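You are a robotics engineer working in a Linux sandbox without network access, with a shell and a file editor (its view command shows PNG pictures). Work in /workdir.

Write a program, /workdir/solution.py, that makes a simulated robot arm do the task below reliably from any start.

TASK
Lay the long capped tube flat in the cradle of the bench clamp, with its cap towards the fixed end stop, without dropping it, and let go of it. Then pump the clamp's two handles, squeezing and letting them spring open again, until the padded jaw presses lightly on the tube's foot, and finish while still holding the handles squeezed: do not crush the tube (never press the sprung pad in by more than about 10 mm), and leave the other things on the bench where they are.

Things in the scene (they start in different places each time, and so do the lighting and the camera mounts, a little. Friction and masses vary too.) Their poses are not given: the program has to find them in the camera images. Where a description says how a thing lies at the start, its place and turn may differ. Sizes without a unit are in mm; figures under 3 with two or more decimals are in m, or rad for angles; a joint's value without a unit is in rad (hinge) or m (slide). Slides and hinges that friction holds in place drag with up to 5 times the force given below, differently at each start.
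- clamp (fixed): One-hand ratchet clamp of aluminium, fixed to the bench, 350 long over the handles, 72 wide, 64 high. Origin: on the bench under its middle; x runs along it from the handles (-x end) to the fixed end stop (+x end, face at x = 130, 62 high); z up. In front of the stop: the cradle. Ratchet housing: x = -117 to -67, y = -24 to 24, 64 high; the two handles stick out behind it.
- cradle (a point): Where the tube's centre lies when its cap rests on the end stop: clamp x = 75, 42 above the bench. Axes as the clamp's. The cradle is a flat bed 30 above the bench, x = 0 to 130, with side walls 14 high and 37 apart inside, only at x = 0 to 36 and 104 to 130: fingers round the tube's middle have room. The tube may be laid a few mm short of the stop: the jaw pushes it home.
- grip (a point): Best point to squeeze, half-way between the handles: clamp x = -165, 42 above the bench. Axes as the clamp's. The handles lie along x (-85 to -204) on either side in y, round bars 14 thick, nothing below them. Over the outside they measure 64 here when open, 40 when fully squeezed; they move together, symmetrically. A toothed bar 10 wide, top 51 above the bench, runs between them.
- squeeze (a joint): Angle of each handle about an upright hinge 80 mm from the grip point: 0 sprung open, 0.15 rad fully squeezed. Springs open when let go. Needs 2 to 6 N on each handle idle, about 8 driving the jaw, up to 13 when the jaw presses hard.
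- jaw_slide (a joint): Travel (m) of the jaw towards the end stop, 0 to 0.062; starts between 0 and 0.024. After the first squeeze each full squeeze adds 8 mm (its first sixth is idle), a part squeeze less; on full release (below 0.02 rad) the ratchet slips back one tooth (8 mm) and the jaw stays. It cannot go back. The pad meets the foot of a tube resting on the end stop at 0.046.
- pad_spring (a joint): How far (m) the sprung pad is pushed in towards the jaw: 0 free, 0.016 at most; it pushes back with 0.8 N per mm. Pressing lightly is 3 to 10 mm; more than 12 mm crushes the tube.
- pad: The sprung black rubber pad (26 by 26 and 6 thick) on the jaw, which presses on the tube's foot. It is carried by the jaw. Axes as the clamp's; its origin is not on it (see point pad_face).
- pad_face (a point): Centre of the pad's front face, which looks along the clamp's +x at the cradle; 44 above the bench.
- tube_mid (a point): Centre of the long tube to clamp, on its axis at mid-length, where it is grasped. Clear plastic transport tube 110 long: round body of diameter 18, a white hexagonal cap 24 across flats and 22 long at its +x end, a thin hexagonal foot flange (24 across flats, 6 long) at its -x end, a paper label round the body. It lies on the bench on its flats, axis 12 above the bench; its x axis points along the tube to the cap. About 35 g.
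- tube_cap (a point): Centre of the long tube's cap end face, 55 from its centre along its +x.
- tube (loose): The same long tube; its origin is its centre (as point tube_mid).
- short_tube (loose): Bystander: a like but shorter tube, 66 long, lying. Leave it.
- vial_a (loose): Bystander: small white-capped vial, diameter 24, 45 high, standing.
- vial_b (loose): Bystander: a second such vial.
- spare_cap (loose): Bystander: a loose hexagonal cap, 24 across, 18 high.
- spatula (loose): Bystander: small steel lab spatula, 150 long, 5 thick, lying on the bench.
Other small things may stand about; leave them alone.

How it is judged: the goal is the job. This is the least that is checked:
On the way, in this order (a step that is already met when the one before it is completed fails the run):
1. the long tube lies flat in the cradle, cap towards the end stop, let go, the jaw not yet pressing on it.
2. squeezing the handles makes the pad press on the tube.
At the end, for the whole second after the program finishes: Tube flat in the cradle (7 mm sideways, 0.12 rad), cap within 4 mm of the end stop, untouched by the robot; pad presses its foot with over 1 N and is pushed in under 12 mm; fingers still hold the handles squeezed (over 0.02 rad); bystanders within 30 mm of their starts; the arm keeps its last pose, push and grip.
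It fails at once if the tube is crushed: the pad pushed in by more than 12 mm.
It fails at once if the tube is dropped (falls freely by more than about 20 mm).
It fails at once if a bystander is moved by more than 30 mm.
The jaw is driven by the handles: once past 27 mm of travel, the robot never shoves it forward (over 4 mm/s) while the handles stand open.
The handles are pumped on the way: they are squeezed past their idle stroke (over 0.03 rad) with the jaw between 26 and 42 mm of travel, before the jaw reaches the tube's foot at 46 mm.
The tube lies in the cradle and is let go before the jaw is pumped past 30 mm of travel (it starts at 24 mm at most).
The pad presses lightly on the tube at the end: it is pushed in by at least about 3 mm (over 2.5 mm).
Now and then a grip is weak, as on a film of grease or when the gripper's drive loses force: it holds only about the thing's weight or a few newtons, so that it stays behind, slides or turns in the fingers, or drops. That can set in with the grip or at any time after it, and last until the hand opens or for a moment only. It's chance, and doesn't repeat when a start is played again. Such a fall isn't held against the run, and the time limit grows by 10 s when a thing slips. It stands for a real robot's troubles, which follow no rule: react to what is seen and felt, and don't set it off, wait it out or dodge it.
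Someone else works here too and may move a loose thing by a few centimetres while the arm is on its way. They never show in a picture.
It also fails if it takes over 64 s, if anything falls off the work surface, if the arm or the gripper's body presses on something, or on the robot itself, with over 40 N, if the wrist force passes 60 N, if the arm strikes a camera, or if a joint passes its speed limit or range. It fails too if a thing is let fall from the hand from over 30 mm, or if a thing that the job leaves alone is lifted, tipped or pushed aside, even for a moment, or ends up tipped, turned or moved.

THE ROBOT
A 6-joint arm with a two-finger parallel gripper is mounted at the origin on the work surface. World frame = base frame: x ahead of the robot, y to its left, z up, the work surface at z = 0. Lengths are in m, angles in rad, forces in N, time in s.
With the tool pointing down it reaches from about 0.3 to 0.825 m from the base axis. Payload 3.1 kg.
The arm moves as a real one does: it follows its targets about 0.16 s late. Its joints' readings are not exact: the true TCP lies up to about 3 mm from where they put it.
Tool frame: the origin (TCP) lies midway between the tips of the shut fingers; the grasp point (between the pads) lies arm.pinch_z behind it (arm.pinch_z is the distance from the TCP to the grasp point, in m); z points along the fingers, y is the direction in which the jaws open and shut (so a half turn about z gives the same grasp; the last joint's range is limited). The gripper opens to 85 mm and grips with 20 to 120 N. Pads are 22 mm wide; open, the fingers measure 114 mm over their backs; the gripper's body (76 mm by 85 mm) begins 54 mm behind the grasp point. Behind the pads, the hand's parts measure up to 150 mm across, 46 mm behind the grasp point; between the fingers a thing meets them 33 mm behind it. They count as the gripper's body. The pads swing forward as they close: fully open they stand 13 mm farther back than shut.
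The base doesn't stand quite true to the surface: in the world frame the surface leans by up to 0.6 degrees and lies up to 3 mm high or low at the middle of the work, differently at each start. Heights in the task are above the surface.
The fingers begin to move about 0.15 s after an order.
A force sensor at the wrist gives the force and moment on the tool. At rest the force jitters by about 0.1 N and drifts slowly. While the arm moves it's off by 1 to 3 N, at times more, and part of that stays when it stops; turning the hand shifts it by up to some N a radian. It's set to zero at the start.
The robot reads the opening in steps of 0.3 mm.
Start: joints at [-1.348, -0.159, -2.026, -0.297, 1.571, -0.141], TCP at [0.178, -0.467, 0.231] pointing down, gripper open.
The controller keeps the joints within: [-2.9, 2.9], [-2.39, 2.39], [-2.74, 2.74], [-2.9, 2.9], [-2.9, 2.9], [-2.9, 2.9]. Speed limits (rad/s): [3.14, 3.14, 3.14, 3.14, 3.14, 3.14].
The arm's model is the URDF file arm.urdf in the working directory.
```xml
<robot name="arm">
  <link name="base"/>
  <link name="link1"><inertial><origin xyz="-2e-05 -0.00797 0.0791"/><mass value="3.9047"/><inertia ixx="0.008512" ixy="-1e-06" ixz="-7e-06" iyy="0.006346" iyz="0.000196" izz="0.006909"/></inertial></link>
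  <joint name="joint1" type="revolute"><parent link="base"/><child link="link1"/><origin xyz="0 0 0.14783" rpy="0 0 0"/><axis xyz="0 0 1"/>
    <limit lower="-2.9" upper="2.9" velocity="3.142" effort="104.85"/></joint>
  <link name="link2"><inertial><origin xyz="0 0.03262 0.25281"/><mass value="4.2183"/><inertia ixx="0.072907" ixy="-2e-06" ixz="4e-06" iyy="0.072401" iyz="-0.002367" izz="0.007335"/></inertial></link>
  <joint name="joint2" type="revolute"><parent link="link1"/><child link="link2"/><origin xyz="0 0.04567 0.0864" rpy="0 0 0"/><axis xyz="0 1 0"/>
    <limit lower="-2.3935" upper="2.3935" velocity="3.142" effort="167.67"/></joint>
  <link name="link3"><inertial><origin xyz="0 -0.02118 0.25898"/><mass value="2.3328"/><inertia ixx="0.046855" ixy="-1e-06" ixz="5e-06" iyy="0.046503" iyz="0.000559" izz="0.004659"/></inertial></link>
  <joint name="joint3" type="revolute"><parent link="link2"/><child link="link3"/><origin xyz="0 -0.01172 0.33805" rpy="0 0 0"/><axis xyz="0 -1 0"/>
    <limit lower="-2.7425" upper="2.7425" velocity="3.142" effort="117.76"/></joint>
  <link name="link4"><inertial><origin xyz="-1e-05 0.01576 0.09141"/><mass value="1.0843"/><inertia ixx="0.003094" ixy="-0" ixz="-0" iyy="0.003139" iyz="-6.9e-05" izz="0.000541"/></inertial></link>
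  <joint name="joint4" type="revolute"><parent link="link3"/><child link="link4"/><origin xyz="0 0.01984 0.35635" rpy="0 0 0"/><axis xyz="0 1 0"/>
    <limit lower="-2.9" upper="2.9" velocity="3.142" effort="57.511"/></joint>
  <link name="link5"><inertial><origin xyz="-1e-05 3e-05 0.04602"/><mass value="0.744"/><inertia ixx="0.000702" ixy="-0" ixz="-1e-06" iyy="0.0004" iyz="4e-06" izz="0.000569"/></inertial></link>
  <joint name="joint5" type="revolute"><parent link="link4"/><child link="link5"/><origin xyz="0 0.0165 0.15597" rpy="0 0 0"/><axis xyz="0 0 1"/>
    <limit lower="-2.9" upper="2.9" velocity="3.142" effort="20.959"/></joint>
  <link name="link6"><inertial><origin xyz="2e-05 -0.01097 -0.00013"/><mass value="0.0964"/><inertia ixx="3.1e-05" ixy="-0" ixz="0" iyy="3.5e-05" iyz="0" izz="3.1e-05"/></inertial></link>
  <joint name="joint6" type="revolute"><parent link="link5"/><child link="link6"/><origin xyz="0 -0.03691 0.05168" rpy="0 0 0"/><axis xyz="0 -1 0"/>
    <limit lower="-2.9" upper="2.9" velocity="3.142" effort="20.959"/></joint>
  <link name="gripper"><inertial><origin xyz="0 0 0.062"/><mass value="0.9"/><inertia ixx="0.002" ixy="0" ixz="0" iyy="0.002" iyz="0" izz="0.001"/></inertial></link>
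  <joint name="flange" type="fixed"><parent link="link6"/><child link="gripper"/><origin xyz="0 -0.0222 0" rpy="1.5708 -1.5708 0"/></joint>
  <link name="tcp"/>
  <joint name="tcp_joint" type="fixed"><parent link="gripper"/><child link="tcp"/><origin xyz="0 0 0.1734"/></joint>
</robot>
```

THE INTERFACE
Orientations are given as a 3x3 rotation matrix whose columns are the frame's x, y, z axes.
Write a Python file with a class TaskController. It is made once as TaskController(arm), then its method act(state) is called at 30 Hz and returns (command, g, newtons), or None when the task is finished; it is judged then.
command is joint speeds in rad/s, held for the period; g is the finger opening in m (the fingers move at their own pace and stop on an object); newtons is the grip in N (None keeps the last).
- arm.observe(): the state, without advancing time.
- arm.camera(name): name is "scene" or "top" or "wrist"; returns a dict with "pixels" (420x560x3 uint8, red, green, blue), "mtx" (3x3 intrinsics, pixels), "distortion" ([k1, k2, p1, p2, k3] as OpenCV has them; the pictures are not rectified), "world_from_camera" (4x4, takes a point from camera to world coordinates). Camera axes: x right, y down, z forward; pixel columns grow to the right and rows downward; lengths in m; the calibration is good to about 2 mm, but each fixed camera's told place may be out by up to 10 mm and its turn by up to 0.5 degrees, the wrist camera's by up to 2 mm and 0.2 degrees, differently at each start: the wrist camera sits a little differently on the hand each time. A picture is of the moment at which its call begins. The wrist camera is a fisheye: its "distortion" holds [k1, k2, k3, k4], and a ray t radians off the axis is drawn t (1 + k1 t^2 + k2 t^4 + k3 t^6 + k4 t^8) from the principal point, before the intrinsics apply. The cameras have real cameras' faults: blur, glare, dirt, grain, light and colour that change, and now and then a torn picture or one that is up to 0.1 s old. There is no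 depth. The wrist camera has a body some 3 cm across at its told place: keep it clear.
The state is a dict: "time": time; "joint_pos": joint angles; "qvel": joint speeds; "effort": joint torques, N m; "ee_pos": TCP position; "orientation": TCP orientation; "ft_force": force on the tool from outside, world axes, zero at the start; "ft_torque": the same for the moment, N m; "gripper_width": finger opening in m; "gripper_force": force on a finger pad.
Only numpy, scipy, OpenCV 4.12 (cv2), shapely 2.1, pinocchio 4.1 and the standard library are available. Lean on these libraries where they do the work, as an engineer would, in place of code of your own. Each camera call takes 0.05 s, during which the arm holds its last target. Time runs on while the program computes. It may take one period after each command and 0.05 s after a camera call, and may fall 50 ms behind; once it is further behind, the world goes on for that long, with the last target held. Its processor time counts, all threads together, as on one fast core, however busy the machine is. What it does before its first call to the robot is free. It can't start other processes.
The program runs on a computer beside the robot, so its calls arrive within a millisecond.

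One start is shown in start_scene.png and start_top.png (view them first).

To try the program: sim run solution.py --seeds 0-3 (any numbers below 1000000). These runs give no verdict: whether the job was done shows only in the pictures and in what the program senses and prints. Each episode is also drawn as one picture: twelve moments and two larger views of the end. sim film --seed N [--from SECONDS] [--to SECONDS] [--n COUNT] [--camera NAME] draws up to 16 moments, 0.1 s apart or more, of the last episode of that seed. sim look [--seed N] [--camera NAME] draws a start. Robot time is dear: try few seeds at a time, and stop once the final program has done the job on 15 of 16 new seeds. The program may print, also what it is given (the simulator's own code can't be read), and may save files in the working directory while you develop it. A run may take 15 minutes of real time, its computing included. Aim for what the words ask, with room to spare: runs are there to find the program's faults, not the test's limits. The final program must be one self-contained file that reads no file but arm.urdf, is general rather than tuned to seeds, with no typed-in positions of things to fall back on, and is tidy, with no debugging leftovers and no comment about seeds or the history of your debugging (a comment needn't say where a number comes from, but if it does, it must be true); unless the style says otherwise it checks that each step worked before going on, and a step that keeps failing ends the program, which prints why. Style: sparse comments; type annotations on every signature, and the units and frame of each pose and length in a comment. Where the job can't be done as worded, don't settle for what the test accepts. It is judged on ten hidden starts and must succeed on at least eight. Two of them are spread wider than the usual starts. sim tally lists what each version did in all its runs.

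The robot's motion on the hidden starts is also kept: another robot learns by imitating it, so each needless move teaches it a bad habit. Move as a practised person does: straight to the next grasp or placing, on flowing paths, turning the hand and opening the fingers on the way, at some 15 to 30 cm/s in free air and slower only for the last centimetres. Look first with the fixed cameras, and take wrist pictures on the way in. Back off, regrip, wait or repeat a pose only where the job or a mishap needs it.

```bash
cd /workdir; ls -la; sim --help; nproc; python3 -c "import cv2,sys;print(cv2.__version__,sys.version)"; pip list 2>/dev/null
```

View /workdir/start_scene.png

View /workdir/start_top.png

```text
total 492
drwxr-xr-x  3 agent agent   4096 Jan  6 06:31 .
drwxr-xr-x 23 root  root    4096 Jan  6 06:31 ..
-rw-r--r--  1 agent agent   3044 Jan  1  1970 arm.urdf
drwxr-xr-x  2 agent agent   4096 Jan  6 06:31 pics
-rw-r--r--  1 agent agent 268237 Jan  1  1970 start_scene.png
-rw-r--r--  1 agent agent 214196 Jan  1  1970 start_top.png
usage: sim [-h] {run,look,film,tally} ...

positional arguments:
  {run,look,film,tally}

options:
  -h, --help            show this help message and exit
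4
4.12.0 3.13.15 (main, Aug  5 2026, 12:25:43) [GCC 15.3.0]
```

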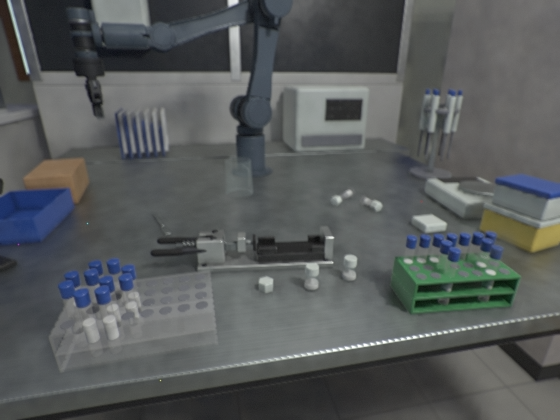

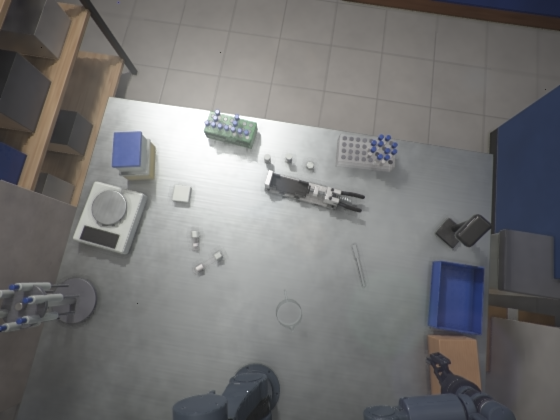

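```bash
cd /workdir; for c in run look film tally; do sim $c --help; done; ls pics; cat arm.urdf | head -5; python3 -c "import matplotlib" ; python3 -c "import pinocchio, shapely, scipy; print(scipy.__version__)"
```

```text
usage: sim run [-h] [--seeds SEEDS] [--film] program

positional arguments:
  program

options:
  -h, --help     show this help message and exit
  --seeds SEEDS
  --film
usage: sim look [-h] [--seed SEED] [--camera CAMERA]

options:
  -h, --help       show this help message and exit
  --seed SEED
  --camera CAMERA
usage: sim film [-h] [--seed SEED] [--from START] [--to STOP] [--n N]
                [--camera CAMERA]

options:
  -h, --help       show this help message and exit
  --seed SEED
  --from START
  --to STOP
  --n N
  --camera CAMERA
usage: sim tally [-h] [program]

positional arguments:
  program

options:
  -h, --help  show this help message and exit
<robot name="arm">
  <link name="base"/>
  <link name="link1"><inertial><origin xyz="-2e-05 -0.00797 0.0791"/><mass value="3.9047"/><inertia ixx="0.008512" ixy="-1e-06" ixz="-7e-06" iyy="0.006346" iyz="0.000196" izz="0.006909"/></inertial></link>
  <joint name="joint1" type="revolute"><parent link="base"/><child link="link1"/><origin xyz="0 0 0.14783" rpy="0 0 0"/><axis xyz="0 0 1"/>
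    <limit lower="-2.9" upper="2.9" velocity="3.142" effort="104.85"/></joint>
1.16.1
Traceback (most recent call last):
  File "<string>", line 1, in <module>
    import matplotlib
ModuleNotFoundError: No module named 'matplotlib'
```

```bash
cd /workdir; mkdir -p dev data; cat > dev/grab.py <<'E'
import pickle, os, time, numpy as np
class TaskController:
    def __init__(s, arm):
        s.arm=arm
    def act(s, st):
        d={n:[s.arm.camera(n) for _ in range(2)] for n in ("scene","top","wrist")}
        d['st']=st
        k=len([f for f in os.listdir('data') if f.startswith('g')])
        pickle.dump(d,open(f'data/g{k}.pkl','wb'))
        if k==0:
            print(st, s.arm.pinch_z, [a for a in dir(s.arm) if not a.startswith('_')])
            for n in ("scene","top","wrist"): print(n,{a:b for a,b in d[n][0].items() if a!='pixels'})
        return None
E
time sim run dev/grab.py --seeds 0-11; ls data pics
```

```text
seed 0: ran (1.6 s)
  peaks (forces smoothed over 0.04 s; joint_speed as a share of its limit): {'wrist_N': 0.07, 'joint_speed': 0.0}
seed 1: ran (1.6 s)
  peaks (forces smoothed over 0.04 s; joint_speed as a share of its limit): {'wrist_N': 0.04, 'joint_speed': 0.0}
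seed 2: ran (1.6 s)
  peaks (forces smoothed over 0.04 s; joint_speed as a share of its limit): {'wrist_N': 0.06, 'joint_speed': 0.0}
  printed:
    {'time': 0.0, 'joint_pos': array([-1.34646718, -0.15848154, -2.03288096, -0.28928011,  1.57366909,
           -0.14096979]), 'qvel': array([-0.00103283, -0.00173318,  0.00134631,  0.00027085,  0.00145966,
           -0.00177136]), 'effort': array([-7.41215164e-02, -2.33566290e+01,  1.82274946e+01, -4.42170106e+00,
           -2.32135176e-03, -3.11425789e-03]), 'ee_pos': array([ 0.1784042 , -0.46291292,  0.22604977]), 'orientation': array([[ 3.57206658e-01, -9.34025297e-01, -3.85278009e-04],
           [-9.33923767e-01, -3.57173853e-01,  1.46026183e-02],
           [-1.37768262e-02, -4.85633221e-03, -9.99893302e-01]]), 'ft_force': array([0., 0., 0.]), 'ft_torque': array([-7.66776441e-05,  7.25652323e-04,  5.47209665e-04]), 'gripper_force': 0.0, 'gripper_width': 0.085398} 0.0187 ['PlanningError', 'camera', 'observe', 'pinch_z']
    scene {'mtx': array([[341.8625 ,   0.     , 283.56   ],
           [  0.     , 341.38125, 212.11625],
           [  0.     ,   0.     ,   1.     ]]), 'distortion': array([-0.05513,  0.06234, -0.00062,  0.00087, -0.02063]), 'world_from_camera': array([[ 0.19104699,  0.38062222, -0.90478051,  1.29921889],
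           [ 0.98151049, -0.08511545,  0.17144245, -0.14570537],
           [-0.01175599, -0.92080513, -0.38984575,  0.34463968],
           [ 0.        ,  0.        ,  0.        ,  1.        ]])}
    top {'mtx': array([[342.4925 ,   0.     , 279.115  ],
           [  0.     , 342.09875, 208.65125],
           [  0.     ,   0.     ,   1.     ]]), 'distortion': array([-0.05472,  0.0615 ,  0.0004 ,  0.00075, -0.02051]), 'world_from_camera': array([[-0.1051826 , -0.97114935,  0.21402234,  0.35645384],
           [-0.99443614,  0.10396644, -0.01696288,  0.00828448],
           [-0.00577765, -0.21461575, -0.97668147,  1.20320003],
           [ 0.        ,  0.        ,  0.        ,  1.        ]])}
    wrist {'mtx': array([[189.95666667,   0.        , 279.77416667],
           [  0.        , 169.06166667, 214.015     ],
           [  0.        ,   0.        ,   1.        ]]), 'distortion': array([-0.01477, -0.03108,  0.00975, -0.00104]), 'world_from_camera': array([[-0.93395555, -0.34529709, -0.09217891,  0.18878588],
           [-0.3573486 ,  0.89836606,  0.25542199, -0.53054387],
           [-0.00538607,  0.27149279, -0.9624254 ,  0.36714168],
           [ 0.        ,  0.        ,  0.        ,  1.        ]])}
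seed 3: ran (1.6 s)
  peaks (forces smoothed over 0.04 s; joint_speed as a share of its limit): {'wrist_N': 0.02, 'joint_speed': 0.0}
seed 4: ran (1.6 s)
  peaks (forces smoothed over 0.04 s; joint_speed as a share of its limit): {'wrist_N': 0.02, 'joint_speed': 0.0}
seed 5: ran (1.6 s)
  peaks (forces smoothed over 0.04 s; joint_speed as a share of its limit): {'wrist_N': 0.02, 'joint_speed': 0.0}
seed 6: ran (1.6 s)
  peaks (forces smoothed over 0.04 s; joint_speed as a share of its limit): {'wrist_N': 0.02, 'joint_speed': 0.0}
seed 7: ran (1.6 s)
  peaks (forces smoothed over 0.04 s; joint_speed as a share of its limit): {'wrist_N': 0.02, 'joint_speed': 0.0}
seed 8: ran (1.6 s)
  peaks (forces smoothed over 0.04 s; joint_speed as a share of its limit): {'wrist_N': 0.06, 'joint_speed': 0.0}
seed 9: ran (1.6 s)
  peaks (forces smoothed over 0.04 s; joint_speed as a share of its limit): {'wrist_N': 0.04, 'joint_speed': 0.0}
seed 10: ran (1.6 s)
  peaks (forces smoothed over 0.04 s; joint_speed as a share of its limit): {'wrist_N': 0.06, 'joint_speed': 0.0}
seed 11: ran (1.6 s)
  peaks (forces smoothed over 0.04 s; joint_speed as a share of its limit): {'wrist_N': 0.04, 'joint_speed': 0.0}
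12 run
data:
g0.pkl
g1.pkl
g10.pkl
g11.pkl
g2.pkl
g3.pkl
g4.pkl
g5.pkl
g6.pkl
g7.pkl
g8.pkl
g9.pkl

pics:

real	0m19.037s
user	0m0.024s
sys	0m0.008s
```

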